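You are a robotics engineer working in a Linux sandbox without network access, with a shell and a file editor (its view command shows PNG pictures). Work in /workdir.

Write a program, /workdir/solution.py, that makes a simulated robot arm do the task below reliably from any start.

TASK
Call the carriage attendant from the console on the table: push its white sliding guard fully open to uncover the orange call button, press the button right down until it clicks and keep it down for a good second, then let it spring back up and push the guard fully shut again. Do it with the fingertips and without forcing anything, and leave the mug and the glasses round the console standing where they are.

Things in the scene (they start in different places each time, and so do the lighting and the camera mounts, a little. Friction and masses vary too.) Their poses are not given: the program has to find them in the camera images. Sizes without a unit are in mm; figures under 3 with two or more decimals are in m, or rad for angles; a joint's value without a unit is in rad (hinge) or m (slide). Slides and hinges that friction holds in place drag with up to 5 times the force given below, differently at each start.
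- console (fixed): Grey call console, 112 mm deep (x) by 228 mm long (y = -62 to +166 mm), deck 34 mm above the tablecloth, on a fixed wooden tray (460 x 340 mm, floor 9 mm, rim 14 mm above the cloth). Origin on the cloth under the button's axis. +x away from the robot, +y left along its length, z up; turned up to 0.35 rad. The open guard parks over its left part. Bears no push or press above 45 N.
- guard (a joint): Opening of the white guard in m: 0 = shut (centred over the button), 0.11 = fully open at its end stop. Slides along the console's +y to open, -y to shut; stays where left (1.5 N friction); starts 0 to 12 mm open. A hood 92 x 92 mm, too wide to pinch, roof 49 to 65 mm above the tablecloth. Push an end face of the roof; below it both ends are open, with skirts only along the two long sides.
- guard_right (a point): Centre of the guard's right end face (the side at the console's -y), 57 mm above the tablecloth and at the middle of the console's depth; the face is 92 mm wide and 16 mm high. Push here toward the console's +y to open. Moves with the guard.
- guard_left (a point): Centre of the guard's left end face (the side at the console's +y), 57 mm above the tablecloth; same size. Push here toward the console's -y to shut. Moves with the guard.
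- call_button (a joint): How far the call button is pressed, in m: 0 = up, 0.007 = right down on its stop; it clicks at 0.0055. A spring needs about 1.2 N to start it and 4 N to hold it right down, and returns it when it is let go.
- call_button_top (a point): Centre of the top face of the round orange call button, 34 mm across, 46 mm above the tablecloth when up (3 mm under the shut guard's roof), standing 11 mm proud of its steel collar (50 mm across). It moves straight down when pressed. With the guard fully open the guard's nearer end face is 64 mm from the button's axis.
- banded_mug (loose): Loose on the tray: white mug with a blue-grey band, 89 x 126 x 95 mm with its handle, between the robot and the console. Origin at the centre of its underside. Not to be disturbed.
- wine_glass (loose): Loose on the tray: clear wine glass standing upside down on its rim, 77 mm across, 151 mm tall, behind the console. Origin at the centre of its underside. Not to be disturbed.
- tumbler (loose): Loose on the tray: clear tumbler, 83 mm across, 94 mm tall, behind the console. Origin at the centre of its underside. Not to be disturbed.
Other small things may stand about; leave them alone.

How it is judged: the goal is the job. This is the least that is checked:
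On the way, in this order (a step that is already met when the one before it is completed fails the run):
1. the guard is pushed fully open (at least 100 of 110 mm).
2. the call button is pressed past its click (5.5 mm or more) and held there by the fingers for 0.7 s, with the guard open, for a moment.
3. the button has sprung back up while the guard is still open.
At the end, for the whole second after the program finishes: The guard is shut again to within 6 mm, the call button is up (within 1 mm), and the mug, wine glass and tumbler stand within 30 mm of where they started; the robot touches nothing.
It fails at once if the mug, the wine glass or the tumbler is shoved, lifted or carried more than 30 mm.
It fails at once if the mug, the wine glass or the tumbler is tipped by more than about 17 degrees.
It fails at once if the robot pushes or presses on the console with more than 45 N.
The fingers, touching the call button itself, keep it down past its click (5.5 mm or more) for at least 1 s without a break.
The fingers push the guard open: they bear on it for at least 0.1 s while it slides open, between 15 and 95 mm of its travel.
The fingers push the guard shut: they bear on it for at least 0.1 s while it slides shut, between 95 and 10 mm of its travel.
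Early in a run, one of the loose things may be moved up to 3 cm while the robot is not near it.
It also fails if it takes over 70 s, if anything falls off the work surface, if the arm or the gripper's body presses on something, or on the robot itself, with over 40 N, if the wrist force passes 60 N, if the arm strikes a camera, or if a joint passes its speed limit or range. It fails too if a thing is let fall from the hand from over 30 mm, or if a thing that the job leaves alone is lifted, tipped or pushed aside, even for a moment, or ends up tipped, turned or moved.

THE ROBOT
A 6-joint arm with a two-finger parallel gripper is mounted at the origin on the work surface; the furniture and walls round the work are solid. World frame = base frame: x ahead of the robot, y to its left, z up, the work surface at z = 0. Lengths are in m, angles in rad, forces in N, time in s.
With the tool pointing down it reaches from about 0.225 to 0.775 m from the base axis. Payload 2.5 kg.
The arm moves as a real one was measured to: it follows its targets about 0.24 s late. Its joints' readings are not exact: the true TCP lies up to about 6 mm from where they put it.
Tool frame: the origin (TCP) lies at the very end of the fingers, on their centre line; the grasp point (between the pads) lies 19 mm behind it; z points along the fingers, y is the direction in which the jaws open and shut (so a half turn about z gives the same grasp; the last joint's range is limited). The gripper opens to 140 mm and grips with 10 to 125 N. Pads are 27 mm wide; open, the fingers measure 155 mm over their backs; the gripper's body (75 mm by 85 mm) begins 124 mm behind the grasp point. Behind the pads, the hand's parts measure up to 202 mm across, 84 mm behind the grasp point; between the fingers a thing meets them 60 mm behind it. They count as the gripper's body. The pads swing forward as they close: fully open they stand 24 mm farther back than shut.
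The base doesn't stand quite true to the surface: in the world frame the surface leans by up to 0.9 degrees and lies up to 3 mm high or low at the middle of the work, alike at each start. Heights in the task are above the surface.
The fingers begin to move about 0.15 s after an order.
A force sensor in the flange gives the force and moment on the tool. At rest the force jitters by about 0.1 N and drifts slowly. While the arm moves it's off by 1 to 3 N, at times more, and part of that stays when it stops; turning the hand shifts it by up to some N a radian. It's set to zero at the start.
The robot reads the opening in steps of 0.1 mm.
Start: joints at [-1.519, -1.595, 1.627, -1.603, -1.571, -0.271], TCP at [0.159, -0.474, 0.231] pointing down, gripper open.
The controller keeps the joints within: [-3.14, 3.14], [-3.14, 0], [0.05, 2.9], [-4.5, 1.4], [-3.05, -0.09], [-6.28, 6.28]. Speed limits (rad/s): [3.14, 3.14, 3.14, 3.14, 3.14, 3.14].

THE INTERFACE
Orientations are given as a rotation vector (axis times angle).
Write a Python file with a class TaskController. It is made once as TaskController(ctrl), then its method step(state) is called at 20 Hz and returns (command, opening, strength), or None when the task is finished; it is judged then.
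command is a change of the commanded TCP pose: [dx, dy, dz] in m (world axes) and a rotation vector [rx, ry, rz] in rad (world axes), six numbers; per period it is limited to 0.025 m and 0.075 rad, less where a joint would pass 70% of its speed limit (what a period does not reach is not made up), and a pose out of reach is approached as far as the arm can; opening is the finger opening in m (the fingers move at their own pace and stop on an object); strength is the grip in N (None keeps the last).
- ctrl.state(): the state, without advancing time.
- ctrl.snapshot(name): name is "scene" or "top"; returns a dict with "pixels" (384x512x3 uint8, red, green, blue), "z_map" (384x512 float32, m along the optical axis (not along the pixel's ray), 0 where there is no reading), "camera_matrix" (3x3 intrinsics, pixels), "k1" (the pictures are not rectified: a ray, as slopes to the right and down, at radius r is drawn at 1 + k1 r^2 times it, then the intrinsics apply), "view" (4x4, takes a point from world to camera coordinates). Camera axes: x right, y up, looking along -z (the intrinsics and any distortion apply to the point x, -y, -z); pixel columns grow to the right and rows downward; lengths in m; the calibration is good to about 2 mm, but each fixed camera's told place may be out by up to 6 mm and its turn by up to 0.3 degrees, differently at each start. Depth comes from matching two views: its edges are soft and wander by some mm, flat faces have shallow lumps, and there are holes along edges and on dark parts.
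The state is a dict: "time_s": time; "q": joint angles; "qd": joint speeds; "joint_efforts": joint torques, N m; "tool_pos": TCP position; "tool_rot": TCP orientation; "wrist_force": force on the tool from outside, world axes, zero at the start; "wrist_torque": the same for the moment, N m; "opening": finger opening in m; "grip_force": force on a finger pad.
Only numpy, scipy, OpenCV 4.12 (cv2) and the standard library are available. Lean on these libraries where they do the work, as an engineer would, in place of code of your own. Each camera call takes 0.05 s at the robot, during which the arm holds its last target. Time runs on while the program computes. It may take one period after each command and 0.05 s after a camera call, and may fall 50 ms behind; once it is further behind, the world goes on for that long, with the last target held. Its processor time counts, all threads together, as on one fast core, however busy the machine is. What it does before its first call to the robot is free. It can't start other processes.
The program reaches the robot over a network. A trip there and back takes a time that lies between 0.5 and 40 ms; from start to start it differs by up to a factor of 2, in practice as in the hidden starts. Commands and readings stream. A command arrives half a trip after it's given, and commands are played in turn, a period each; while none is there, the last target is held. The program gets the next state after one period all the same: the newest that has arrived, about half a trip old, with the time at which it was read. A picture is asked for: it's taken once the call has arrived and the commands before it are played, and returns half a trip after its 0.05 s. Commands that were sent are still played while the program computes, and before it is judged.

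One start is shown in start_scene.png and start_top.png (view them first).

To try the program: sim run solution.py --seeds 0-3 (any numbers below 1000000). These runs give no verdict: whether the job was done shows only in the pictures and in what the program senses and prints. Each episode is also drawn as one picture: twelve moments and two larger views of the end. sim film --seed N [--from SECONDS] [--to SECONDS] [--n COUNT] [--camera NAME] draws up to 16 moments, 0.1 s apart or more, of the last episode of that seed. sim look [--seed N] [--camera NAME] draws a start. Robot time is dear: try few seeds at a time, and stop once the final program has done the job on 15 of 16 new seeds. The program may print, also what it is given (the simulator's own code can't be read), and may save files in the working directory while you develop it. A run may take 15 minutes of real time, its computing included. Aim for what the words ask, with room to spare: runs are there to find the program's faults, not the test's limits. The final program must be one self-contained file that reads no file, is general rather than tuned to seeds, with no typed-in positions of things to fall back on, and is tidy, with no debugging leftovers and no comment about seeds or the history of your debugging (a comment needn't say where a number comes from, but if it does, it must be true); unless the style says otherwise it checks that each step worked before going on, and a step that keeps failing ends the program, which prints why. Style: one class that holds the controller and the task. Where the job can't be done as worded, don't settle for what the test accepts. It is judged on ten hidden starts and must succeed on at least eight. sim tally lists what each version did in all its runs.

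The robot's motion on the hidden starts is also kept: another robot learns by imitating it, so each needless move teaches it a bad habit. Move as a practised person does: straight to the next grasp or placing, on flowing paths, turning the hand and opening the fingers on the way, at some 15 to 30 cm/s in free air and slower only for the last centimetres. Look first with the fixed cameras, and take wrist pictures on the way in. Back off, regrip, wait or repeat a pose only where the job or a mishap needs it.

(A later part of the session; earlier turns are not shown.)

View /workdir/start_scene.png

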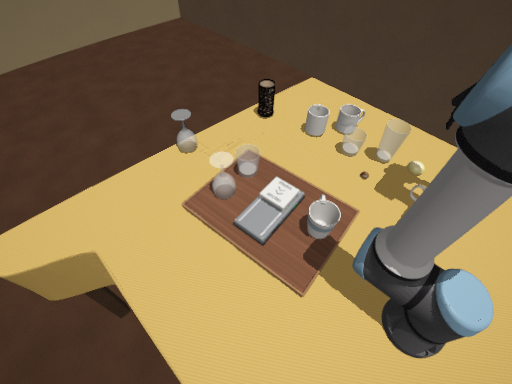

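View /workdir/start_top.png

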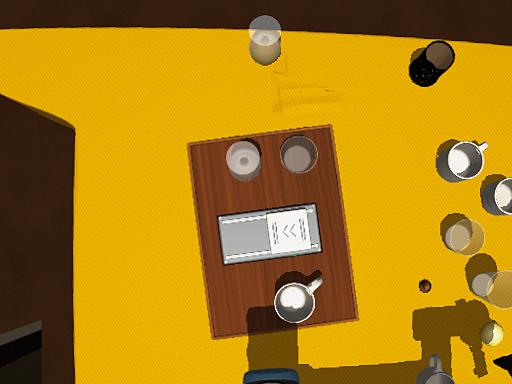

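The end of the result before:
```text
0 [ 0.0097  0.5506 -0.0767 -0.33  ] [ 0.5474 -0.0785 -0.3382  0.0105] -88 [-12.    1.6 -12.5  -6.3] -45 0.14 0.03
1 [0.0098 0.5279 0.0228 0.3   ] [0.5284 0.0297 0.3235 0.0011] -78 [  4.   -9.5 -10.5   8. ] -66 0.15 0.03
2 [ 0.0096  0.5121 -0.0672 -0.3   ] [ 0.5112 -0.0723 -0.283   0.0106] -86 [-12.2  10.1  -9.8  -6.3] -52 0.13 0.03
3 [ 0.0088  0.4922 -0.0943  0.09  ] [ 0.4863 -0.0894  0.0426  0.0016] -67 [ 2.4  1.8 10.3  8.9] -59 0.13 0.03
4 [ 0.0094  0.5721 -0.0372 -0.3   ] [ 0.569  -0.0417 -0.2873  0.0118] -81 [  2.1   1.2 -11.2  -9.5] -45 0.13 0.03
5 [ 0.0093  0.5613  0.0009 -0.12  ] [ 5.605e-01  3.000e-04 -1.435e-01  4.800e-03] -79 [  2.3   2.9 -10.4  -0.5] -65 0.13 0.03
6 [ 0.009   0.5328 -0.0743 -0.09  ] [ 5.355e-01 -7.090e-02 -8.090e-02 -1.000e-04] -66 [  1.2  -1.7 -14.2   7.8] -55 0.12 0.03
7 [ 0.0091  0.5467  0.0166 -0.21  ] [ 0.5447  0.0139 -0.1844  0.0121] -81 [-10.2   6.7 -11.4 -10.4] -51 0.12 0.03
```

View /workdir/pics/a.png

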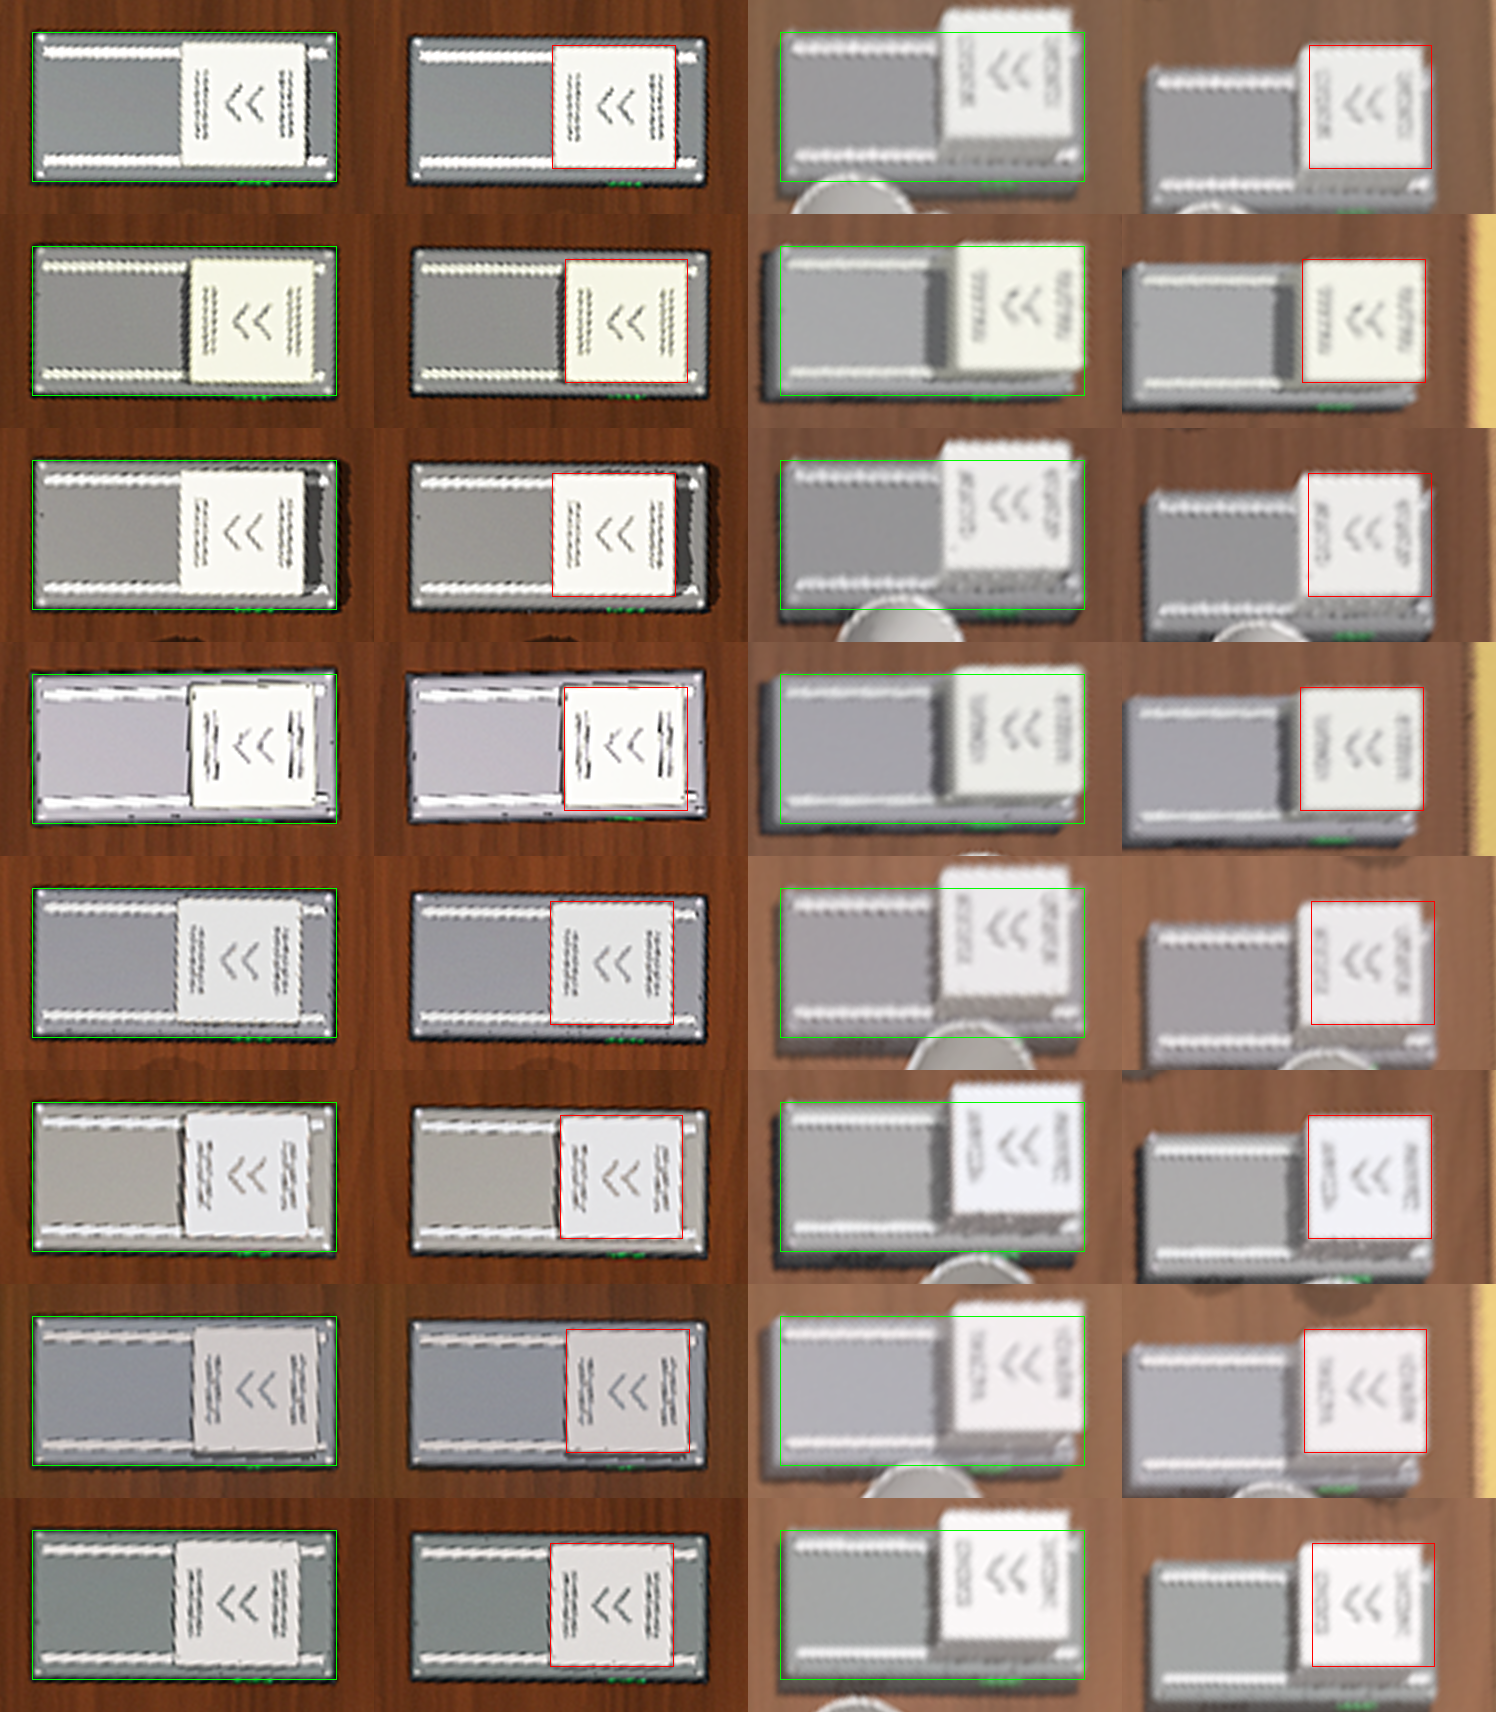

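```bash
cd /workdir; { echo "import numpy as np, cv2, pickle"; sed -n '/^def cloud/,$p' util.py; sed -n '3,/^rows=/p' p2.py; cat <<'E'
class TaskController:
    def __init__(s,c): s.c=c; s.g=s.run(); s.log=[]; s.ph='look'; s.pics={}
    def step(s,st):
        s.st=st
        r=next(s.g,None)
        s.log.append((s.ph,st,s.cmd.copy()))
        if r is None:
            pickle.dump(dict(log=s.log,o=s.o,A=s.A,x=s.x,pics=s.pics),open('data/e%d.pkl'%(s.o[0]*1e4),'wb')); print('e%d'%(s.o[0]*1e4),s.x); return None
        return r,0.,40.
    def send(s,p,turn=0):
        d=s.A@(p-s.cmd); s.cmd=np.array(p,float); return np.r_[d,0,0,turn]
    @property
    def tip(s): return (s.st['tool_pos']-s.o)@s.A
    @property
    def F(s): return s.st['wrist_force']@s.A
    def glide(s,legs,vend=0,turn=0):
        W=[s.cmd]+[np.array(l[0],float) for l in legs];P=[W[0][None]];V=[[0]];t=np.linspace(0,1,41)[1:,None]
        for i,(_,v,r) in enumerate(legs,1):
            a=b=W[i]
            if r:
                u=W[i-1]-W[i];w=W[i+1]-W[i];a=W[i]+u/np.linalg.norm(u)*r;b=W[i]+w/np.linalg.norm(w)*r
            P.append(P[-1][-1]*(1-t)+a*t);V.append(np.full(40,v))
            if r: P.append((1-t)**2*a+2*t*(1-t)*W[i]+t*t*b);V.append(np.full(40,v))
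        P=np.vstack(P);V=np.concatenate(V);D=np.diff(P,axis=0);ds=np.linalg.norm(D,axis=1);T=D/ds[:,None]
        k=np.linalg.norm(np.diff(T,axis=0),axis=1)/ds[1:];acc=.6
        V[1:-1]=np.minimum(V[1:-1],np.sqrt(acc/(k+1e-6)));V[-1]=vend
        for i in range(len(ds)): V[i+1]=min(V[i+1],np.sqrt(V[i]**2+2*acc*ds[i]))
        for i in range(len(ds))[::-1]: V[i]=min(V[i],np.sqrt(V[i+1]**2+2*acc*ds[i]))
        tt=np.r_[0,np.cumsum(2*ds/(V[1:]+V[:-1]))];n=int(np.ceil(tt[-1]/.05));f0=0
        for j in range(1,n+1):
            u=min(1,j/n/.7);f=u*u*(3-2*u)
            yield s.send(np.array([np.interp(tt[-1]*j/n,tt,P[:,a]) for a in range(3)]),turn*(f-f0));f0=f
    def wait(s,n):
        for _ in range(n): yield s.send(s.cmd)
    def feel(s,d,v,dist,thr):
        d=np.array(d,float);f0=-s.F@d
        for _ in range(int(dist/v/.05)):
            if -s.F@d-f0>thr: return
            yield s.send(s.cmd+d*v*.05)
    def run(s):
        top=s.c.snapshot('top');b,c=coarse(top);x,_=fine(top,[*b[1:],.006]);s.x=x
        s.o=np.array([x[0],x[1],0]);s.A=R.from_rotvec([0,0,x[2]]).as_matrix();s.cmd=s.tip
        j=s.A.T@R.from_rotvec(s.st['tool_rot']).as_matrix()[:,1]
        turn=(np.pi/2-np.arctan2(j[1],j[0]))%np.pi
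        y=-.046+x[3]-.028;z=.055;s.ph='in'
        yield from s.glide([((0,y,s.cmd[2]),.28,.13),((0,y,z),.15,.008),((0,.042,z),.08,0)],.01,turn)
        s.ph='feel';yield from s.feel((0,1,0),.01,.03,5)
        s.ph='w';yield from s.wait(10)
        e=s.tip[1]-.0565;s.ph='back'
        yield from s.glide([((0,e,z+.003),.15,0)])
        yield from s.wait(8)
        s.pics['above']=s.c.snapshot('scene')
        s.ph='press';yield from s.feel((0,0,-1),.01,.03,7)
        s.ph='hold';yield from s.wait(20)
        s.pics['hold']=s.c.snapshot('scene');s.pics['holdtop']=s.c.snapshot('top')
        s.ph='over'
        yield from s.glide([((0,e,.09),.1,.025),((0,e+.182,.09),.25,.018),((0,e+.182,z),.1,.008),((0,e+.064,z),.08,0)],.01)
        s.ph='feel2';yield from s.feel((0,-1,0),.01,.03,5)
        s.ph='w2';yield from s.wait(10)
        s.ph='out';yield from s.glide([(s.cmd+[0,.015,0],.1,.01),(s.cmd+[0,.02,.06],.2,0)])
        yield from s.wait(8)
        s.pics['end']=s.c.snapshot('scene');s.pics['endtop']=s.c.snapshot('top')
E
} > exp.py; sim run exp.py --seeds 0-1; ls pics
```

```text
seed 0: ran (18.87 s, 0.12 s of it while the program computed)
  peaks (forces smoothed over 0.04 s; joint_speed as a share of its limit): {'wrist_N': 42.01, 'joint_speed': 0.2}
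  printed:
    e5474 [ 0.54741256 -0.07853113 -0.33824389  0.01045524]
seed 1: ran (18.67 s, 0.12 s of it while the program computed)
  peaks (forces smoothed over 0.04 s; joint_speed as a share of its limit): {'wrist_N': 49.83, 'joint_speed': 0.21}
  printed:
    e5284 [0.52842989 0.02968383 0.32347127 0.00107119]
seed 0 drawn, picture: /workdir/pics/film_10_0.png
seed 1 drawn, picture: /workdir/pics/film_10_1.png
2 run
a.png
b.png
c.png
film_10_0.png
film_10_1.png
```

View /workdir/pics/film_10_0.png

```bash
cd /workdir; cat > show.py <<'E'
import pickle,sys,numpy as np
d=pickle.load(open(f'data/{sys.argv[1]}.pkl','rb'));a,b=map(float,sys.argv[2:4])
for ph,st,c in d['log']:
    if a<=st['time_s']<=b:
        print(ph,'%.2f'%st['time_s'],'c %.1f %.1f'%tuple(c[1:]*1e3),'| %.1f %.2f %.2f'%tuple((st['tool_pos']-d['o'])@d['A']*1e3),'| %.1f %.1f %.1f'%tuple(st['wrist_force']@d['A']),'| %.2f'%(st['wrist_torque']@d['A'])[0],'%.1f'%(st['opening']*1e3))
E
python3 show.py e5474 2 20
```

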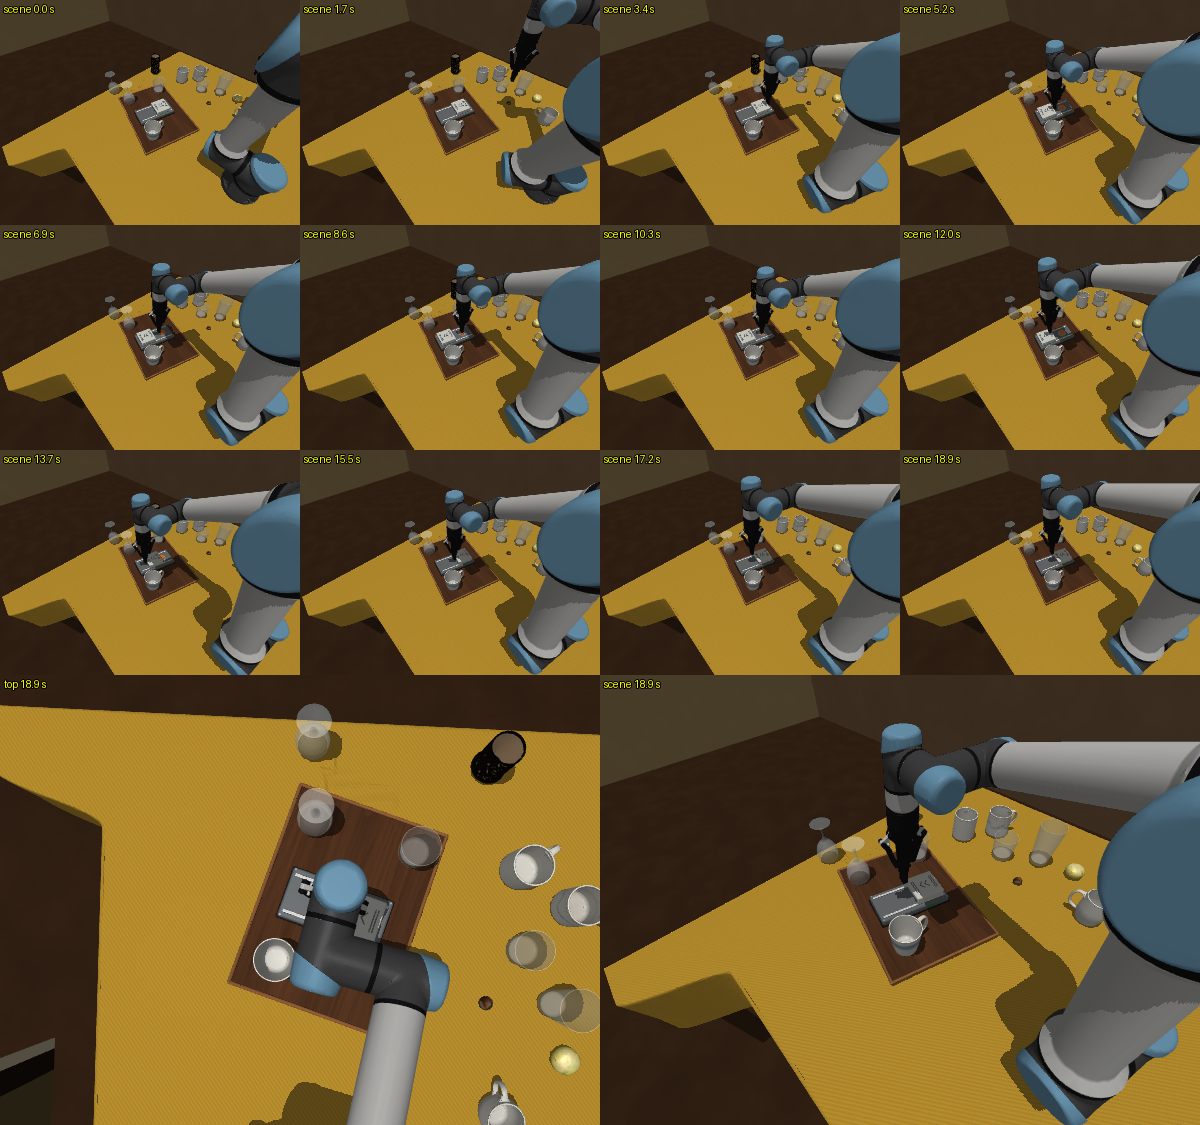

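```text
in 2.03 c -102.1 208.2 | -54.5 -168.73 229.34 | -3.5 -1.2 0.5 | -0.06 0.0
in 2.08 c -94.1 200.8 | -48.1 -156.83 227.47 | -4.2 -2.1 0.4 | -0.03 0.0
in 2.13 c -87.1 192.3 | -41.9 -145.24 224.69 | -4.4 -1.6 0.8 | -0.01 0.0
in 2.18 c -80.9 182.6 | -36.0 -134.18 221.01 | -5.1 -1.9 0.5 | -0.01 0.0
in 2.23 c -75.6 171.8 | -30.5 -123.83 216.40 | -4.9 -1.5 0.8 | 0.00 0.0
in 2.28 c -71.2 159.6 | -25.4 -114.23 210.78 | -4.1 -0.7 0.9 | 0.02 0.0
in 2.33 c -67.8 146.3 | -20.8 -105.46 204.12 | -4.6 -0.9 0.5 | -0.02 0.0
in 2.38 c -65.6 133.5 | -16.6 -97.57 196.43 | -5.0 -2.5 0.1 | -0.00 0.0
in 2.43 c -64.4 121.9 | -12.8 -90.52 187.61 | -4.7 -1.9 0.4 | 0.01 0.0
in 2.48 c -63.8 111.8 | -9.5 -84.36 177.66 | -5.0 -2.8 0.1 | -0.02 0.0
in 2.53 c -63.6 103.1 | -6.8 -79.17 166.81 | -6.7 -3.2 0.9 | -0.02 0.0
in 2.58 c -63.5 95.5 | -4.6 -74.99 155.47 | -4.9 -2.1 0.2 | -0.01 0.0
in 2.63 c -63.5 88.0 | -2.9 -71.71 144.23 | -4.8 -2.7 0.1 | -0.04 0.0
in 2.68 c -63.5 80.6 | -1.7 -69.22 133.37 | -5.3 -3.2 -0.8 | -0.06 0.0
in 2.73 c -63.5 73.2 | -0.9 -67.45 123.29 | -4.9 -2.4 -1.2 | -0.07 0.0
in 2.78 c -63.5 66.7 | -0.4 -66.22 113.82 | -4.5 -2.7 -1.4 | -0.07 0.0
in 2.83 c -63.5 61.8 | -0.1 -65.36 104.93 | -5.4 -2.6 -0.1 | -0.10 0.0
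in 2.88 c -62.6 58.4 | 0.2 -64.81 96.60 | -5.1 -3.8 0.2 | -0.08 0.0
in 2.93 c -60.6 56.2 | 0.3 -64.42 88.76 | -5.3 -2.8 0.1 | -0.08 0.0
in 2.98 c -57.3 55.1 | 0.3 -64.10 81.42 | -5.6 -4.1 -0.0 | -0.11 0.0
in 3.03 c -53.0 55.0 | 0.3 -63.71 75.06 | -5.0 -3.9 0.2 | -0.13 0.0
in 3.08 c -49.0 55.0 | 0.2 -63.07 69.70 | -5.6 -3.4 -0.2 | -0.17 0.0
in 3.13 c -45.1 55.0 | 0.1 -61.86 65.42 | -5.8 -4.6 -0.5 | -0.19 0.0
in 3.18 c -41.1 55.0 | 0.1 -59.97 62.25 | -5.8 -4.7 -0.5 | -0.17 0.0
in 3.23 c -37.2 55.0 | 0.1 -57.53 59.96 | -5.3 -4.6 -0.6 | -0.15 0.0
in 3.28 c -33.2 55.0 | 0.1 -54.54 58.33 | -5.9 -4.3 -0.2 | -0.16 0.0
in 3.33 c -29.2 55.0 | 0.0 -51.28 57.22 | -5.7 -4.3 -0.4 | -0.15 0.0
in 3.38 c -25.3 55.0 | 0.1 -47.76 56.49 | -5.8 -4.3 -0.4 | -0.15 0.0
in 3.43 c -21.3 55.0 | 0.2 -44.43 56.09 | -6.7 -7.3 2.4 | -1.07 -0.0
in 3.48 c -17.3 55.0 | 0.3 -40.79 55.86 | -6.5 -6.7 2.5 | -1.07 -0.0
in 3.53 c -13.4 55.0 | 0.2 -36.94 55.64 | -6.0 -6.6 1.8 | -1.06 -0.0
in 3.58 c -9.4 55.0 | 0.3 -33.07 55.54 | -5.8 -7.2 2.5 | -1.05 -0.0
in 3.63 c -5.4 55.0 | 0.4 -29.17 55.50 | -6.1 -7.5 1.6 | -1.08 -0.0
in 3.68 c -1.5 55.0 | 0.3 -25.26 55.39 | -5.9 -6.9 2.5 | -1.05 -0.0
in 3.73 c 2.5 55.0 | 0.4 -21.31 55.35 | -5.8 -6.9 2.1 | -1.05 -0.0
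in 3.78 c 6.5 55.0 | 0.4 -17.38 55.34 | -5.5 -7.5 2.9 | -1.06 -0.0
in 3.83 c 10.4 55.0 | 0.4 -13.41 55.33 | -5.5 -7.4 2.8 | -1.06 -0.0
in 3.88 c 14.4 55.0 | 0.4 -9.45 55.30 | -5.0 -7.1 2.3 | -1.07 -0.0
in 3.93 c 18.4 55.0 | 0.4 -5.47 55.30 | -6.4 -6.9 1.9 | -1.06 -0.0
in 3.98 c 22.3 55.0 | 0.4 -1.52 55.33 | -5.9 -7.0 2.9 | -1.06 -0.0
in 4.03 c 26.3 55.0 | 0.4 2.43 55.32 | -6.1 -7.0 2.8 | -1.05 -0.0
in 4.08 c 30.3 55.0 | 0.4 6.43 55.31 | -5.2 -7.5 2.4 | -1.06 -0.0
in 4.13 c 34.2 55.0 | 0.4 10.37 55.29 | -5.0 -8.2 2.5 | -1.06 -0.0
in 4.18 c 38.0 55.0 | 0.4 14.31 55.28 | -5.4 -7.6 2.1 | -1.05 -0.0
in 4.23 c 40.4 55.0 | 0.4 18.31 55.29 | -5.1 -7.8 2.6 | -1.07 -0.0
in 4.28 c 42.0 55.0 | 0.4 22.28 55.32 | -5.5 -7.1 2.0 | -1.06 -0.0
feel 4.33 c 42.5 55.0 | 0.4 26.17 55.31 | -5.9 -7.1 2.3 | -1.04 -0.0
feel 4.38 c 43.0 55.0 | 0.4 29.80 55.29 | -6.0 -7.0 2.1 | -1.01 -0.0
feel 4.43 c 43.5 55.0 | 0.4 33.01 55.31 | -5.4 -6.3 2.3 | -0.96 -0.0
feel 4.48 c 44.0 55.0 | 0.4 35.67 55.32 | -5.3 -6.3 2.3 | -0.94 -0.0
feel 4.53 c 44.5 55.0 | 0.4 37.75 55.31 | -4.7 -6.4 1.8 | -0.97 -0.0
feel 4.58 c 45.0 55.0 | 0.4 39.34 55.30 | -4.3 -6.7 1.8 | -0.96 -0.0
feel 4.63 c 45.5 55.0 | 0.4 40.55 55.28 | -4.7 -6.6 1.8 | -0.97 -0.0
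feel 4.68 c 46.0 55.0 | 0.4 41.65 55.30 | -4.8 -7.3 2.1 | -0.96 -0.0
feel 4.73 c 46.5 55.0 | 0.4 42.46 55.29 | -4.3 -6.9 2.0 | -0.96 -0.0
feel 4.78 c 47.0 55.0 | 0.5 43.21 55.33 | -4.6 -7.0 1.6 | -0.96 -0.0
feel 4.83 c 47.5 55.0 | 0.4 43.89 55.28 | -4.5 -6.9 1.8 | -0.98 -0.0
feel 4.88 c 48.0 55.0 | 0.4 44.49 55.30 | -4.5 -6.9 2.0 | -0.97 -0.0
feel 4.93 c 48.5 55.0 | 0.4 45.05 55.37 | -4.5 -6.3 1.8 | -0.96 -0.0
feel 4.98 c 49.0 55.0 | 0.4 45.59 55.31 | -4.5 -6.8 1.8 | -0.98 -0.0
feel 5.03 c 49.5 55.0 | 0.4 46.09 55.34 | -4.5 -6.9 2.0 | -0.97 -0.0
feel 5.08 c 50.0 55.0 | 0.4 46.65 55.34 | -4.4 -6.9 2.1 | -0.98 -0.0
feel 5.13 c 50.5 55.0 | 0.4 47.19 55.33 | -4.8 -7.3 1.6 | -0.98 -0.0
feel 5.18 c 51.0 55.0 | 0.4 47.63 55.30 | -4.7 -7.3 1.9 | -0.98 -0.0
feel 5.23 c 51.5 55.0 | 0.4 48.16 55.31 | -4.5 -7.2 2.3 | -0.98 -0.0
feel 5.28 c 52.0 55.0 | 0.4 48.60 55.28 | -4.3 -7.1 1.9 | -0.99 -0.0
feel 5.33 c 52.5 55.0 | 0.4 49.16 55.32 | -4.7 -6.8 1.8 | -0.97 -0.0
feel 5.38 c 53.0 55.0 | 0.4 49.67 55.35 | -4.6 -6.4 2.3 | -0.97 -0.0
feel 5.43 c 53.5 55.0 | 0.4 50.14 55.33 | -4.5 -7.0 2.0 | -0.98 -0.0
feel 5.48 c 54.0 55.0 | 0.4 50.64 55.33 | -4.5 -6.9 2.1 | -0.97 -0.0
feel 5.53 c 54.5 55.0 | 0.4 51.16 55.31 | -4.4 -7.1 1.9 | -0.97 -0.0
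feel 5.58 c 55.0 55.0 | 0.4 51.66 55.31 | -4.7 -7.0 2.2 | -0.99 -0.0
feel 5.63 c 55.5 55.0 | 0.4 52.18 55.35 | -5.0 -6.8 2.2 | -0.96 -0.0
feel 5.68 c 56.0 55.0 | 0.4 52.56 55.35 | -4.6 -9.5 2.6 | -1.81 -0.0
feel 5.73 c 56.5 55.0 | 0.5 52.76 55.33 | -4.7 -11.9 3.4 | -2.59 -0.0
w 5.78 c 56.5 55.0 | 0.4 52.88 55.32 | -5.3 -14.2 3.3 | -3.38 -0.0
w 5.83 c 56.5 55.0 | 0.5 53.07 55.36 | -5.8 -16.3 3.5 | -4.16 -0.0
w 5.88 c 56.5 55.0 | 0.4 53.20 55.30 | -6.0 -18.6 4.2 | -4.91 -0.0
w 5.93 c 56.5 55.0 | 0.5 53.35 55.34 | -6.3 -20.1 4.2 | -5.53 -0.0
w 5.98 c 56.5 55.0 | 0.5 53.46 55.33 | -6.7 -21.8 4.8 | -5.96 -0.0
w 6.03 c 56.5 55.0 | 0.4 53.51 55.32 | -6.7 -22.5 4.8 | -6.26 -0.0
w 6.08 c 56.5 55.0 | 0.5 53.50 55.36 | -6.9 -23.0 4.7 | -6.47 -0.0
w 6.13 c 56.5 55.0 | 0.5 53.53 55.33 | -7.1 -23.6 4.9 | -6.62 -0.0
w 6.18 c 56.5 55.0 | 0.5 53.55 55.32 | -7.1 -23.8 5.0 | -6.70 -0.0
w 6.23 c 56.5 55.0 | 0.5 53.55 55.38 | -7.1 -24.0 5.1 | -6.76 -0.0
back 6.28 c 55.5 55.1 | 0.5 53.58 55.32 | -7.4 -24.2 4.7 | -6.80 -0.0
back 6.33 c 53.5 55.1 | 0.5 53.59 55.36 | -6.9 -24.2 4.9 | -6.82 -0.0
back 6.38 c 49.8 55.3 | 0.5 53.56 55.38 | -7.1 -23.9 4.8 | -6.78 -0.0
back 6.43 c 44.6 55.6 | 0.5 53.43 55.35 | -6.8 -22.8 4.5 | -6.36 -0.0
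back 6.48 c 38.0 55.9 | 0.5 53.18 55.36 | -6.2 -18.8 3.4 | -5.09 -0.0
back 6.53 c 30.5 56.3 | 0.4 52.63 55.36 | -4.8 -11.9 1.2 | -2.66 -0.0
back 6.58 c 23.1 56.7 | 0.3 51.69 55.39 | -6.2 -2.6 -0.2 | 0.08 -0.0
back 6.63 c 15.6 57.1 | 0.1 49.10 55.45 | -6.1 -2.7 -0.2 | -0.01 -0.0
back 6.68 c 8.9 57.4 | 0.1 44.88 55.65 | -5.1 -2.7 -0.1 | -0.02 -0.0
back 6.73 c 3.8 57.7 | 0.0 39.79 55.83 | -5.8 -3.5 -0.1 | -0.05 -0.0
back 6.78 c 0.0 57.9 | 0.1 33.97 56.13 | -6.2 -3.8 -0.1 | -0.08 -0.0
back 6.83 c -1.9 57.9 | 0.2 27.74 56.47 | -5.6 -3.6 -0.2 | -0.11 -0.0
back 6.88 c -2.9 58.0 | 0.2 21.56 56.78 | -5.2 -3.4 0.6 | -0.13 -0.0
back 6.93 c -2.9 58.0 | 0.3 15.84 57.09 | -5.8 -3.7 0.3 | -0.16 -0.0
back 6.98 c -2.9 58.0 | 0.3 10.87 57.39 | -6.0 -3.8 -0.2 | -0.19 -0.0
back 7.03 c -2.9 58.0 | 0.2 6.87 57.57 | -5.1 -4.5 -0.3 | -0.19 -0.0
back 7.08 c -2.9 58.0 | 0.2 3.85 57.66 | -5.6 -3.7 -0.1 | -0.18 -0.0
back 7.13 c -2.9 58.0 | 0.1 1.66 57.81 | -6.2 -3.6 0.3 | -0.15 -0.0
back 7.18 c -2.9 58.0 | 0.1 0.16 57.87 | -6.0 -3.3 0.0 | -0.14 -0.0
back 7.23 c -2.9 58.0 | 0.1 -0.86 57.94 | -5.7 -3.0 -0.5 | -0.13 -0.0
back 7.28 c -2.9 58.0 | 0.1 -1.58 57.95 | -5.4 -3.2 -0.3 | -0.12 -0.0
press 7.33 c -2.9 57.5 | 0.1 -2.07 58.03 | -5.7 -3.7 -0.6 | -0.13 -0.0
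press 7.45 c -2.9 57.0 | 0.0 -2.58 58.02 | -5.3 -3.7 -0.4 | -0.12 -0.0
press 7.50 c -2.9 56.5 | 0.0 -2.72 57.97 | -5.3 -3.7 -0.3 | -0.11 -0.0
press 7.55 c -2.9 56.0 | 0.0 -2.84 57.91 | -5.5 -3.3 -0.1 | -0.11 -0.0
press 7.60 c -2.9 55.5 | 0.1 -2.81 57.81 | -5.4 -3.3 -0.3 | -0.10 -0.0
press 7.65 c -2.9 55.0 | 0.0 -2.88 57.48 | -5.4 -3.4 -0.2 | -0.11 -0.0
press 7.70 c -2.9 54.5 | 0.1 -2.90 57.21 | -5.5 -3.2 -0.3 | -0.11 -0.0
press 7.75 c -2.9 54.0 | 0.1 -2.93 56.76 | -5.7 -3.2 -0.4 | -0.11 -0.0
press 7.80 c -2.9 53.5 | 0.0 -2.92 56.34 | -5.5 -2.9 -0.2 | -0.11 -0.0
press 7.85 c -2.9 53.0 | 0.0 -2.93 55.86 | -5.5 -3.4 0.1 | -0.10 -0.0
press 7.90 c -2.9 52.5 | 0.0 -2.92 55.37 | -5.7 -3.2 0.1 | -0.10 -0.0
press 7.95 c -2.9 52.0 | 0.0 -3.00 54.91 | -5.7 -3.5 0.0 | -0.11 -0.0
press 8.00 c -2.9 51.5 | -0.0 -2.94 54.40 | -5.9 -3.6 0.3 | -0.10 -0.0
press 8.05 c -2.9 51.0 | 0.0 -2.95 53.95 | -5.7 -3.1 -0.0 | -0.11 -0.0
press 8.10 c -2.9 50.5 | 0.0 -2.90 53.44 | -5.5 -3.0 0.4 | -0.10 -0.0
press 8.15 c -2.9 50.0 | 0.0 -2.96 52.96 | -5.9 -3.5 0.4 | -0.12 -0.0
press 8.20 c -2.9 49.5 | 0.0 -2.95 52.51 | -5.8 -3.8 0.3 | -0.12 -0.0
press 8.25 c -2.9 49.0 | 0.0 -2.94 51.97 | -5.9 -4.2 0.7 | -0.14 -0.0
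press 8.30 c -2.9 48.5 | 0.0 -2.93 51.48 | -5.8 -3.8 0.4 | -0.13 -0.0
press 8.35 c -2.9 48.0 | 0.0 -2.93 50.96 | -6.0 -4.4 0.9 | -0.13 -0.0
press 8.40 c -2.9 47.5 | 0.1 -2.94 50.49 | -6.1 -4.1 0.5 | -0.12 -0.0
press 8.45 c -2.9 47.0 | 0.0 -2.95 49.98 | -6.1 -3.7 0.8 | -0.10 -0.0
press 8.50 c -2.9 46.5 | 0.0 -2.91 49.48 | -5.6 -3.5 0.3 | -0.12 -0.0
press 8.55 c -2.9 46.0 | -0.0 -2.94 48.96 | -6.0 -3.7 0.2 | -0.10 -0.0
press 8.60 c -2.9 45.5 | 0.0 -2.93 48.46 | -5.6 -4.0 0.1 | -0.12 -0.0
press 8.65 c -2.9 45.0 | 0.0 -2.94 47.95 | -5.7 -4.3 0.1 | -0.12 -0.0
press 8.70 c -2.9 44.5 | 0.0 -2.93 47.47 | -5.9 -3.9 0.4 | -0.12 -0.0
press 8.75 c -2.9 44.0 | 0.0 -2.92 46.97 | -5.7 -3.6 0.1 | -0.12 -0.0
press 8.80 c -2.9 43.5 | 0.0 -2.92 46.48 | -5.6 -3.7 0.2 | -0.12 -0.0
press 8.85 c -2.9 43.0 | 0.1 -2.95 46.03 | -6.4 -3.6 1.3 | -0.09 -0.0
press 8.90 c -2.9 42.5 | 0.1 -2.97 45.55 | -6.5 -3.9 1.4 | -0.09 -0.0
press 8.95 c -2.9 42.0 | 0.1 -2.95 45.09 | -7.1 -4.2 1.9 | -0.08 -0.0
press 9.00 c -2.9 41.5 | 0.1 -2.92 44.60 | -6.7 -4.2 2.3 | -0.08 -0.0
press 9.05 c -2.9 41.0 | 0.0 -2.89 44.03 | -7.0 -4.5 2.0 | -0.09 -0.0
press 9.10 c -2.9 40.5 | 0.0 -2.92 43.57 | -7.1 -3.9 2.3 | -0.07 0.0
press 9.15 c -2.9 40.0 | 0.0 -2.87 43.08 | -6.8 -3.8 2.7 | -0.06 0.0
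press 9.20 c -2.9 39.5 | 0.1 -2.96 42.58 | -6.8 -4.0 2.9 | -0.06 0.0
press 9.25 c -2.9 39.0 | 0.1 -2.90 42.13 | -7.1 -3.8 3.4 | -0.05 0.0
press 9.30 c -2.9 38.5 | 0.1 -2.91 41.62 | -6.9 -3.8 3.4 | -0.04 0.0
press 9.35 c -2.9 38.0 | 0.1 -2.92 41.11 | -6.6 -3.4 3.4 | -0.03 0.0
press 9.40 c -2.9 37.5 | 0.1 -2.91 40.64 | -7.1 -3.6 3.5 | -0.00 0.0
press 9.45 c -2.9 37.0 | 0.1 -2.94 40.16 | -7.4 -3.6 3.7 | -0.02 0.0
press 9.50 c -2.9 36.5 | 0.0 -2.88 39.64 | -7.3 -3.7 3.5 | -0.01 0.0
hold 9.55 c -2.9 36.5 | 0.1 -2.87 39.19 | -8.6 -3.5 9.0 | 0.05 0.0
hold 9.60 c -2.9 36.5 | 0.1 -2.87 38.97 | -12.8 -3.8 17.5 | 0.02 0.0
hold 9.65 c -2.9 36.5 | 0.2 -2.91 38.81 | -15.8 -4.2 23.9 | -0.01 0.0
hold 9.70 c -2.9 36.5 | 0.2 -2.84 38.70 | -18.0 -4.2 28.6 | -0.02 0.0
hold 9.75 c -2.9 36.5 | 0.3 -2.84 38.62 | -19.7 -4.5 31.8 | -0.04 0.0
hold 9.80 c -2.9 36.5 | 0.3 -2.87 38.58 | -20.7 -4.1 33.9 | -0.06 0.0
hold 9.85 c -2.9 36.5 | 0.3 -2.87 38.49 | -21.3 -4.1 35.9 | -0.06 0.0
hold 9.90 c -2.9 36.5 | 0.3 -2.86 38.52 | -22.1 -4.2 36.6 | -0.07 0.0
hold 9.95 c -2.9 36.5 | 0.3 -2.86 38.47 | -22.2 -4.3 37.6 | -0.08 0.0
hold 10.00 c -2.9 36.5 | 0.3 -2.84 38.47 | -22.4 -4.4 37.9 | -0.08 0.0
hold 10.05 c -2.9 36.5 | 0.3 -2.86 38.50 | -22.7 -4.5 38.0 | -0.09 0.0
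hold 10.10 c -2.9 36.5 | 0.3 -2.87 38.43 | -22.9 -4.5 38.5 | -0.07 0.0
hold 10.15 c -2.9 36.5 | 0.3 -2.87 38.45 | -22.8 -4.4 38.4 | -0.09 0.0
hold 10.20 c -2.9 36.5 | 0.3 -2.86 38.47 | -22.9 -4.5 38.6 | -0.09 0.0
hold 10.25 c -2.9 36.5 | 0.3 -2.85 38.45 | -23.1 -4.5 38.9 | -0.09 0.0
hold 10.30 c -2.9 36.5 | 0.3 -2.87 38.44 | -22.9 -4.5 38.8 | -0.09 0.0
hold 10.35 c -2.9 36.5 | 0.3 -2.85 38.44 | -22.9 -4.4 38.7 | -0.08 0.0
hold 10.40 c -2.9 36.5 | 0.3 -2.83 38.43 | -23.0 -4.3 38.7 | -0.09 0.0
hold 10.45 c -2.9 36.5 | 0.3 -2.88 38.47 | -23.0 -4.3 38.6 | -0.07 0.0
hold 10.50 c -2.9 36.5 | 0.3 -2.91 38.46 | -23.0 -4.2 38.9 | -0.08 0.0
over 10.55 c -2.9 37.2 | 0.3 -2.86 38.48 | -22.9 -4.2 38.8 | -0.08 0.0
over 10.73 c -2.9 39.5 | 0.3 -2.88 38.46 | -23.0 -4.4 38.4 | -0.07 0.0
over 10.78 c -2.9 43.1 | 0.3 -2.88 38.47 | -22.7 -4.6 38.4 | -0.09 0.0
over 10.83 c -2.9 48.0 | 0.3 -2.88 38.58 | -21.4 -4.4 34.6 | -0.09 0.0
over 10.88 c -2.9 53.0 | 0.1 -2.85 38.84 | -16.9 -4.1 23.3 | -0.08 0.0
over 10.93 c -2.9 57.9 | 0.1 -2.87 39.40 | -7.8 -4.2 2.6 | -0.10 0.0
over 10.98 c -2.9 62.9 | 0.0 -2.87 40.90 | -6.4 -3.8 2.0 | -0.06 0.0
over 11.03 c -2.8 67.8 | -0.0 -2.91 43.46 | -6.5 -4.0 1.2 | -0.09 0.0
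over 11.08 c -2.2 72.7 | 0.0 -2.91 46.79 | -5.9 -4.4 -1.6 | -0.15 0.0
over 11.13 c -0.8 77.5 | 0.0 -2.92 50.61 | -5.9 -4.3 -0.6 | -0.13 0.0
over 11.18 c 1.6 81.8 | 0.1 -2.89 54.78 | -6.1 -3.7 -1.4 | -0.15 0.0
over 11.23 c 5.1 85.3 | 0.1 -2.75 59.31 | -6.2 -3.6 -0.7 | -0.16 0.0
over 11.28 c 9.4 87.8 | 0.2 -2.39 63.88 | -6.0 -4.2 -0.8 | -0.17 0.0
over 11.33 c 14.1 89.2 | 0.2 -1.55 68.46 | -6.4 -4.5 -0.7 | -0.18 0.0
over 11.38 c 19.1 89.9 | 0.3 -0.17 72.85 | -6.1 -4.4 -0.3 | -0.16 0.0
over 11.43 c 24.2 90.0 | 0.3 1.92 76.86 | -5.6 -4.3 -1.0 | -0.19 0.0
over 11.48 c 30.4 90.0 | 0.3 4.74 80.37 | -6.0 -4.5 -0.9 | -0.18 0.0
over 11.53 c 38.2 90.0 | 0.3 8.09 83.15 | -5.9 -4.6 0.3 | -0.16 0.0
over 11.58 c 47.4 90.0 | 0.3 11.95 85.28 | -5.9 -4.4 -0.3 | -0.18 0.0
over 11.63 c 58.1 90.0 | 0.3 16.44 86.78 | -5.9 -5.3 0.9 | -0.21 0.0
over 11.68 c 70.1 90.0 | 0.3 21.63 87.85 | -5.4 -5.1 0.8 | -0.19 0.0
over 11.73 c 82.5 90.0 | 0.3 27.71 88.55 | -5.0 -5.4 0.1 | -0.22 0.0
over 11.78 c 94.9 90.0 | 0.4 34.91 89.10 | -4.9 -5.2 -0.1 | -0.23 0.0
over 11.83 c 107.3 90.0 | 0.5 43.25 89.36 | -6.1 -5.5 -0.5 | -0.23 0.0
over 11.88 c 119.7 90.0 | 0.6 52.68 89.63 | -5.7 -5.7 -0.4 | -0.21 0.0
over 11.93 c 131.9 90.0 | 0.7 63.00 89.78 | -4.5 -4.9 -0.1 | -0.18 0.0
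over 11.98 c 142.7 90.0 | 0.8 73.97 89.96 | -5.3 -4.8 0.1 | -0.18 0.0
over 12.03 c 152.1 90.0 | 0.9 85.37 90.02 | -5.8 -4.8 -0.8 | -0.15 0.0
over 12.08 c 160.0 90.0 | 1.0 97.00 90.09 | -5.7 -4.0 -0.0 | -0.12 0.0
over 12.13 c 166.5 89.5 | 1.0 108.68 90.11 | -5.8 -4.2 -0.6 | -0.11 0.0
over 12.18 c 171.3 87.9 | 1.0 119.87 90.13 | -5.5 -3.7 0.1 | -0.07 0.0
over 12.23 c 174.8 85.2 | 0.9 130.43 90.14 | -6.0 -3.7 0.5 | -0.07 0.0
over 12.28 c 177.3 81.5 | 0.8 140.09 90.03 | -5.6 -3.7 -0.3 | -0.05 0.0
over 12.33 c 178.8 76.4 | 0.7 148.59 89.64 | -5.7 -3.3 1.0 | -0.04 0.0
over 12.38 c 179.1 70.9 | 0.7 155.92 88.80 | -6.4 -3.7 -0.1 | -0.05 0.0
over 12.43 c 179.1 66.0 | 0.6 161.99 87.28 | -6.0 -3.1 0.5 | -0.03 0.0
over 12.48 c 179.0 61.3 | 0.5 166.92 84.95 | -5.6 -3.0 1.0 | -0.03 0.0
over 12.53 c 177.9 58.0 | 0.4 170.64 81.84 | -6.3 -2.5 0.7 | -0.02 0.0
over 12.58 c 175.8 56.0 | 0.4 173.25 78.03 | -5.6 -3.1 0.2 | -0.06 0.0
over 12.63 c 172.4 55.1 | 0.2 175.13 73.92 | -6.5 -3.5 0.8 | -0.07 0.0
over 12.68 c 168.0 55.0 | 0.2 176.21 69.91 | -5.9 -4.0 -0.1 | -0.06 0.0
over 12.73 c 164.1 55.0 | 0.1 176.47 66.07 | -6.3 -3.7 0.2 | -0.06 0.0
over 12.78 c 160.1 55.0 | 0.1 175.83 62.94 | -5.9 -3.1 0.1 | -0.04 0.0
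over 12.83 c 156.1 55.0 | -0.0 174.30 60.47 | -5.9 -3.5 0.3 | -0.06 0.0
over 12.88 c 152.2 55.0 | -0.0 172.02 58.73 | -6.2 -3.1 0.1 | -0.05 0.0
over 12.93 c 148.2 55.0 | 0.0 169.23 57.53 | -5.9 -3.4 -0.1 | -0.09 0.0
over 12.98 c 144.2 55.0 | 0.0 166.07 56.69 | -5.7 -3.5 -0.0 | -0.09 0.0
over 13.03 c 140.3 55.0 | 0.1 162.61 56.12 | -5.6 -3.4 -0.0 | -0.09 0.0
over 13.08 c 136.3 55.0 | 0.1 159.03 55.78 | -5.7 0.5 1.2 | 1.27 -0.0
over 13.13 c 132.3 55.0 | 0.1 155.61 55.60 | -6.9 -0.7 2.6 | 0.85 -0.0
over 13.18 c 128.4 55.0 | 0.1 151.90 55.55 | -6.8 -0.4 2.5 | 0.83 -0.0
over 13.23 c 124.4 55.0 | 0.1 148.04 55.46 | -6.7 -0.5 2.0 | 0.83 -0.0
over 13.28 c 120.4 55.0 | 0.1 144.11 55.42 | -6.7 -1.1 1.8 | 0.81 -0.0
over 13.33 c 116.5 55.0 | 0.2 140.19 55.35 | -7.3 -0.6 2.1 | 0.84 -0.0
over 13.38 c 112.5 55.0 | 0.1 136.26 55.28 | -6.7 -0.5 1.6 | 0.82 -0.0
over 13.43 c 108.5 55.0 | 0.1 132.30 55.29 | -7.4 -0.5 2.3 | 0.83 -0.0
over 13.48 c 104.6 55.0 | 0.1 128.32 55.22 | -7.5 -0.4 1.7 | 0.83 -0.0
over 13.53 c 100.6 55.0 | 0.1 124.39 55.24 | -7.0 0.2 0.8 | 0.85 -0.0
over 13.58 c 96.6 55.0 | 0.1 120.42 55.18 | -6.2 -0.7 1.1 | 0.82 -0.0
over 13.63 c 92.7 55.0 | 0.1 116.46 55.10 | -6.7 -1.2 0.2 | 0.81 -0.0
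over 13.68 c 88.7 55.0 | 0.1 112.48 55.15 | -6.2 -0.3 0.6 | 0.85 -0.0
over 13.73 c 84.7 55.0 | 0.1 108.52 55.12 | -6.2 -0.3 0.3 | 0.85 -0.0
over 13.78 c 80.8 55.0 | 0.0 104.57 55.03 | -6.4 -0.4 0.2 | 0.85 -0.0
over 13.83 c 76.8 55.0 | 0.0 100.60 55.01 | -6.8 -1.3 -0.6 | 0.84 -0.0
over 13.88 c 72.8 55.0 | 0.0 96.61 54.99 | -6.5 -0.6 -1.2 | 0.87 -0.0
over 13.93 c 68.9 55.0 | 0.0 92.67 54.99 | -6.5 -1.1 -1.3 | 0.84 -0.0
over 13.98 c 65.1 55.0 | -0.0 88.68 54.91 | -6.2 -0.5 -0.8 | 0.87 -0.0
over 14.03 c 62.8 55.0 | -0.0 84.70 54.91 | -6.4 -0.2 -1.8 | 0.88 -0.0
over 14.08 c 61.1 55.0 | -0.0 80.75 54.91 | -6.0 -0.5 -1.5 | 0.86 -0.0
feel2 14.13 c 60.6 55.0 | -0.0 76.81 54.88 | -5.8 -0.7 -2.9 | 0.84 -0.0
feel2 14.18 c 60.1 55.0 | -0.1 73.14 54.81 | -5.5 -1.0 -2.6 | 0.82 -0.0
feel2 14.23 c 59.6 55.0 | -0.0 69.97 54.86 | -5.8 -1.2 -2.6 | 0.79 -0.0
feel2 14.28 c 59.1 55.0 | 0.0 67.32 54.85 | -5.3 -1.2 -2.6 | 0.77 -0.0
feel2 14.33 c 58.6 55.0 | -0.0 65.27 54.86 | -5.3 -1.2 -2.4 | 0.75 -0.0
feel2 14.38 c 58.1 55.0 | -0.1 63.69 54.86 | -5.2 -1.5 -2.4 | 0.76 -0.0
feel2 14.43 c 57.6 55.0 | -0.1 62.41 54.88 | -5.1 -1.4 -3.0 | 0.75 -0.0
feel2 14.48 c 57.1 55.0 | -0.1 61.42 54.87 | -5.3 -1.0 -2.4 | 0.76 -0.0
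feel2 14.53 c 56.6 55.0 | -0.1 60.54 54.86 | -5.0 -0.9 -2.2 | 0.76 -0.0
feel2 14.58 c 56.1 55.0 | -0.0 59.79 54.92 | -5.3 -0.8 -2.9 | 0.76 -0.0
feel2 14.63 c 55.6 55.0 | -0.1 59.17 54.87 | -5.2 -1.3 -2.8 | 0.76 -0.0
feel2 14.68 c 55.1 55.0 | -0.1 58.59 54.87 | -5.5 -0.6 -3.0 | 0.77 -0.0
feel2 14.73 c 54.6 55.0 | -0.1 57.99 54.84 | -5.2 -0.9 -2.6 | 0.77 -0.0
feel2 14.78 c 54.1 55.0 | -0.1 57.46 54.87 | -5.2 -0.7 -2.6 | 0.78 -0.0
feel2 14.83 c 53.6 55.0 | -0.1 56.91 54.89 | -5.5 -1.1 -2.4 | 0.78 -0.0
feel2 14.88 c 53.1 55.0 | -0.1 56.40 54.91 | -5.2 -1.2 -2.6 | 0.77 -0.0
feel2 14.93 c 52.6 55.0 | -0.1 55.89 54.87 | -5.1 -0.9 -2.7 | 0.77 -0.0
feel2 14.98 c 52.1 55.0 | -0.1 55.43 54.89 | -5.6 -0.8 -2.8 | 0.79 -0.0
feel2 15.03 c 51.6 55.0 | -0.1 54.91 54.87 | -5.2 -1.1 -2.5 | 0.77 -0.0
feel2 15.08 c 51.1 55.0 | -0.1 54.40 54.83 | -5.7 -0.7 -2.4 | 0.76 -0.0
feel2 15.13 c 50.6 55.0 | -0.1 53.92 54.85 | -6.0 -1.0 -2.1 | 0.77 -0.0
feel2 15.18 c 50.1 55.0 | -0.1 53.39 54.87 | -5.8 -0.9 -2.1 | 0.76 -0.0
feel2 15.23 c 49.6 55.0 | -0.1 52.88 54.86 | -5.1 -1.3 -2.3 | 0.77 -0.0
feel2 15.28 c 49.1 55.0 | -0.1 52.36 54.84 | -5.2 -0.9 -2.4 | 0.76 -0.0
feel2 15.33 c 48.6 55.0 | -0.1 51.87 54.86 | -5.4 -0.8 -2.6 | 0.76 -0.0
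feel2 15.38 c 48.1 55.0 | -0.1 51.36 54.83 | -5.5 -1.5 -2.8 | 0.76 -0.0
feel2 15.43 c 47.6 55.0 | -0.1 50.88 54.84 | -5.3 -1.1 -2.9 | 0.77 -0.0
feel2 15.48 c 47.1 55.0 | -0.1 50.36 54.84 | -6.1 -1.0 -2.2 | 0.78 -0.0
feel2 15.53 c 46.6 55.0 | -0.1 49.84 54.89 | -5.6 -1.3 -2.6 | 0.77 -0.0
feel2 15.58 c 46.1 55.0 | -0.1 49.35 54.84 | -5.1 -1.2 -2.6 | 0.76 -0.0
feel2 15.63 c 45.6 55.0 | -0.1 48.89 54.84 | -4.8 0.2 -2.9 | 1.14 -0.0
feel2 15.68 c 45.1 55.0 | -0.1 48.68 54.86 | -4.3 3.4 -3.0 | 2.08 -0.0
w2 15.73 c 45.1 55.0 | -0.1 48.51 54.85 | -4.2 5.8 -3.2 | 2.89 -0.0
w2 15.78 c 45.1 55.0 | -0.2 48.37 54.89 | -4.0 8.2 -3.7 | 3.66 -0.0
w2 15.83 c 45.1 55.0 | -0.1 48.18 54.88 | -4.3 10.3 -3.7 | 4.41 -0.1
w2 15.88 c 45.1 55.0 | -0.1 48.03 54.87 | -4.0 11.9 -4.1 | 4.99 -0.1
w2 15.93 c 45.1 55.0 | -0.1 47.96 54.88 | -3.9 13.6 -4.1 | 5.45 -0.1
w2 15.98 c 45.1 55.0 | -0.2 47.94 54.87 | -3.9 14.6 -4.4 | 5.74 -0.1
w2 16.03 c 45.1 55.0 | -0.2 47.86 54.90 | -3.7 14.8 -4.2 | 5.94 -0.1
w2 16.08 c 45.1 55.0 | -0.2 47.84 54.84 | -3.6 15.1 -4.5 | 6.07 -0.1
w2 16.13 c 45.1 55.0 | -0.2 47.82 54.87 | -3.8 15.5 -4.4 | 6.17 -0.1
w2 16.18 c 45.1 55.0 | -0.2 47.82 54.84 | -3.8 15.6 -4.5 | 6.22 -0.1
out 16.23 c 45.8 55.0 | -0.2 47.80 54.87 | -3.6 16.0 -4.5 | 6.27 -0.1
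out 16.28 c 48.0 55.0 | -0.2 47.81 54.86 | -3.9 16.0 -4.7 | 6.31 -0.1
out 16.33 c 51.7 55.1 | -0.2 47.84 54.85 | -3.8 15.7 -4.3 | 6.25 -0.1
out 16.38 c 55.7 56.1 | -0.2 48.02 54.91 | -4.0 14.7 -4.2 | 5.94 -0.1
out 16.43 c 58.5 58.2 | -0.2 48.19 54.87 | -4.2 10.5 -3.8 | 4.71 -0.1
out 16.48 c 60.2 61.5 | -0.2 48.71 54.85 | -4.0 3.9 -4.3 | 2.36 -0.0
out 16.53 c 61.0 66.2 | -0.2 49.43 55.07 | -6.0 -4.1 -0.3 | -0.20 -0.0
out 16.58 c 61.5 72.3 | -0.1 51.21 55.76 | -6.0 -4.1 -0.7 | -0.16 -0.0
out 16.63 c 62.1 79.8 | -0.1 53.39 56.89 | -6.2 -3.8 -0.9 | -0.11 -0.0
out 16.68 c 62.9 88.6 | -0.0 55.46 58.91 | -6.5 -4.0 -1.1 | -0.12 -0.0
out 16.73 c 63.5 96.6 | -0.1 57.19 61.83 | -5.9 -3.3 -0.6 | -0.09 -0.0
out 16.78 c 64.1 103.3 | -0.0 58.60 65.86 | -6.0 -4.1 -1.5 | -0.12 -0.0
out 16.83 c 64.5 108.4 | 0.0 59.77 70.99 | -5.9 -3.5 -0.8 | -0.11 -0.0
out 16.88 c 64.8 112.0 | 0.1 60.85 77.08 | -4.9 -4.0 -0.6 | -0.13 -0.0
out 16.93 c 65.0 114.0 | 0.3 61.76 83.56 | -5.3 -4.3 -0.9 | -0.15 -0.0
out 16.98 c 65.1 115.0 | 0.4 62.54 89.95 | -5.2 -3.5 0.2 | -0.12 -0.0
out 17.03 c 65.1 115.0 | 0.4 63.17 95.87 | -6.0 -3.8 0.9 | -0.09 -0.0
out 17.08 c 65.1 115.0 | 0.4 63.74 100.94 | -5.8 -4.1 0.9 | -0.12 -0.0
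out 17.13 c 65.1 115.0 | 0.4 64.14 105.09 | -6.0 -3.8 0.7 | -0.12 -0.0
out 17.18 c 65.1 115.0 | 0.4 64.44 108.18 | -6.2 -3.6 -0.5 | -0.13 -0.0
out 17.23 c 65.1 115.0 | 0.3 64.64 110.39 | -5.6 -4.4 0.0 | -0.14 -0.0
out 17.28 c 65.1 115.0 | 0.2 64.79 111.87 | -5.6 -3.7 -0.4 | -0.12 -0.0
out 17.33 c 65.1 115.0 | 0.1 64.90 112.92 | -5.8 -4.0 -0.7 | -0.13 -0.0
out 17.38 c 65.1 115.0 | 0.1 64.91 113.63 | -5.3 -4.3 -0.6 | -0.15 -0.0
out 17.43 c 65.1 115.0 | 0.1 64.97 114.09 | -5.7 -4.4 -0.8 | -0.14 -0.0
```

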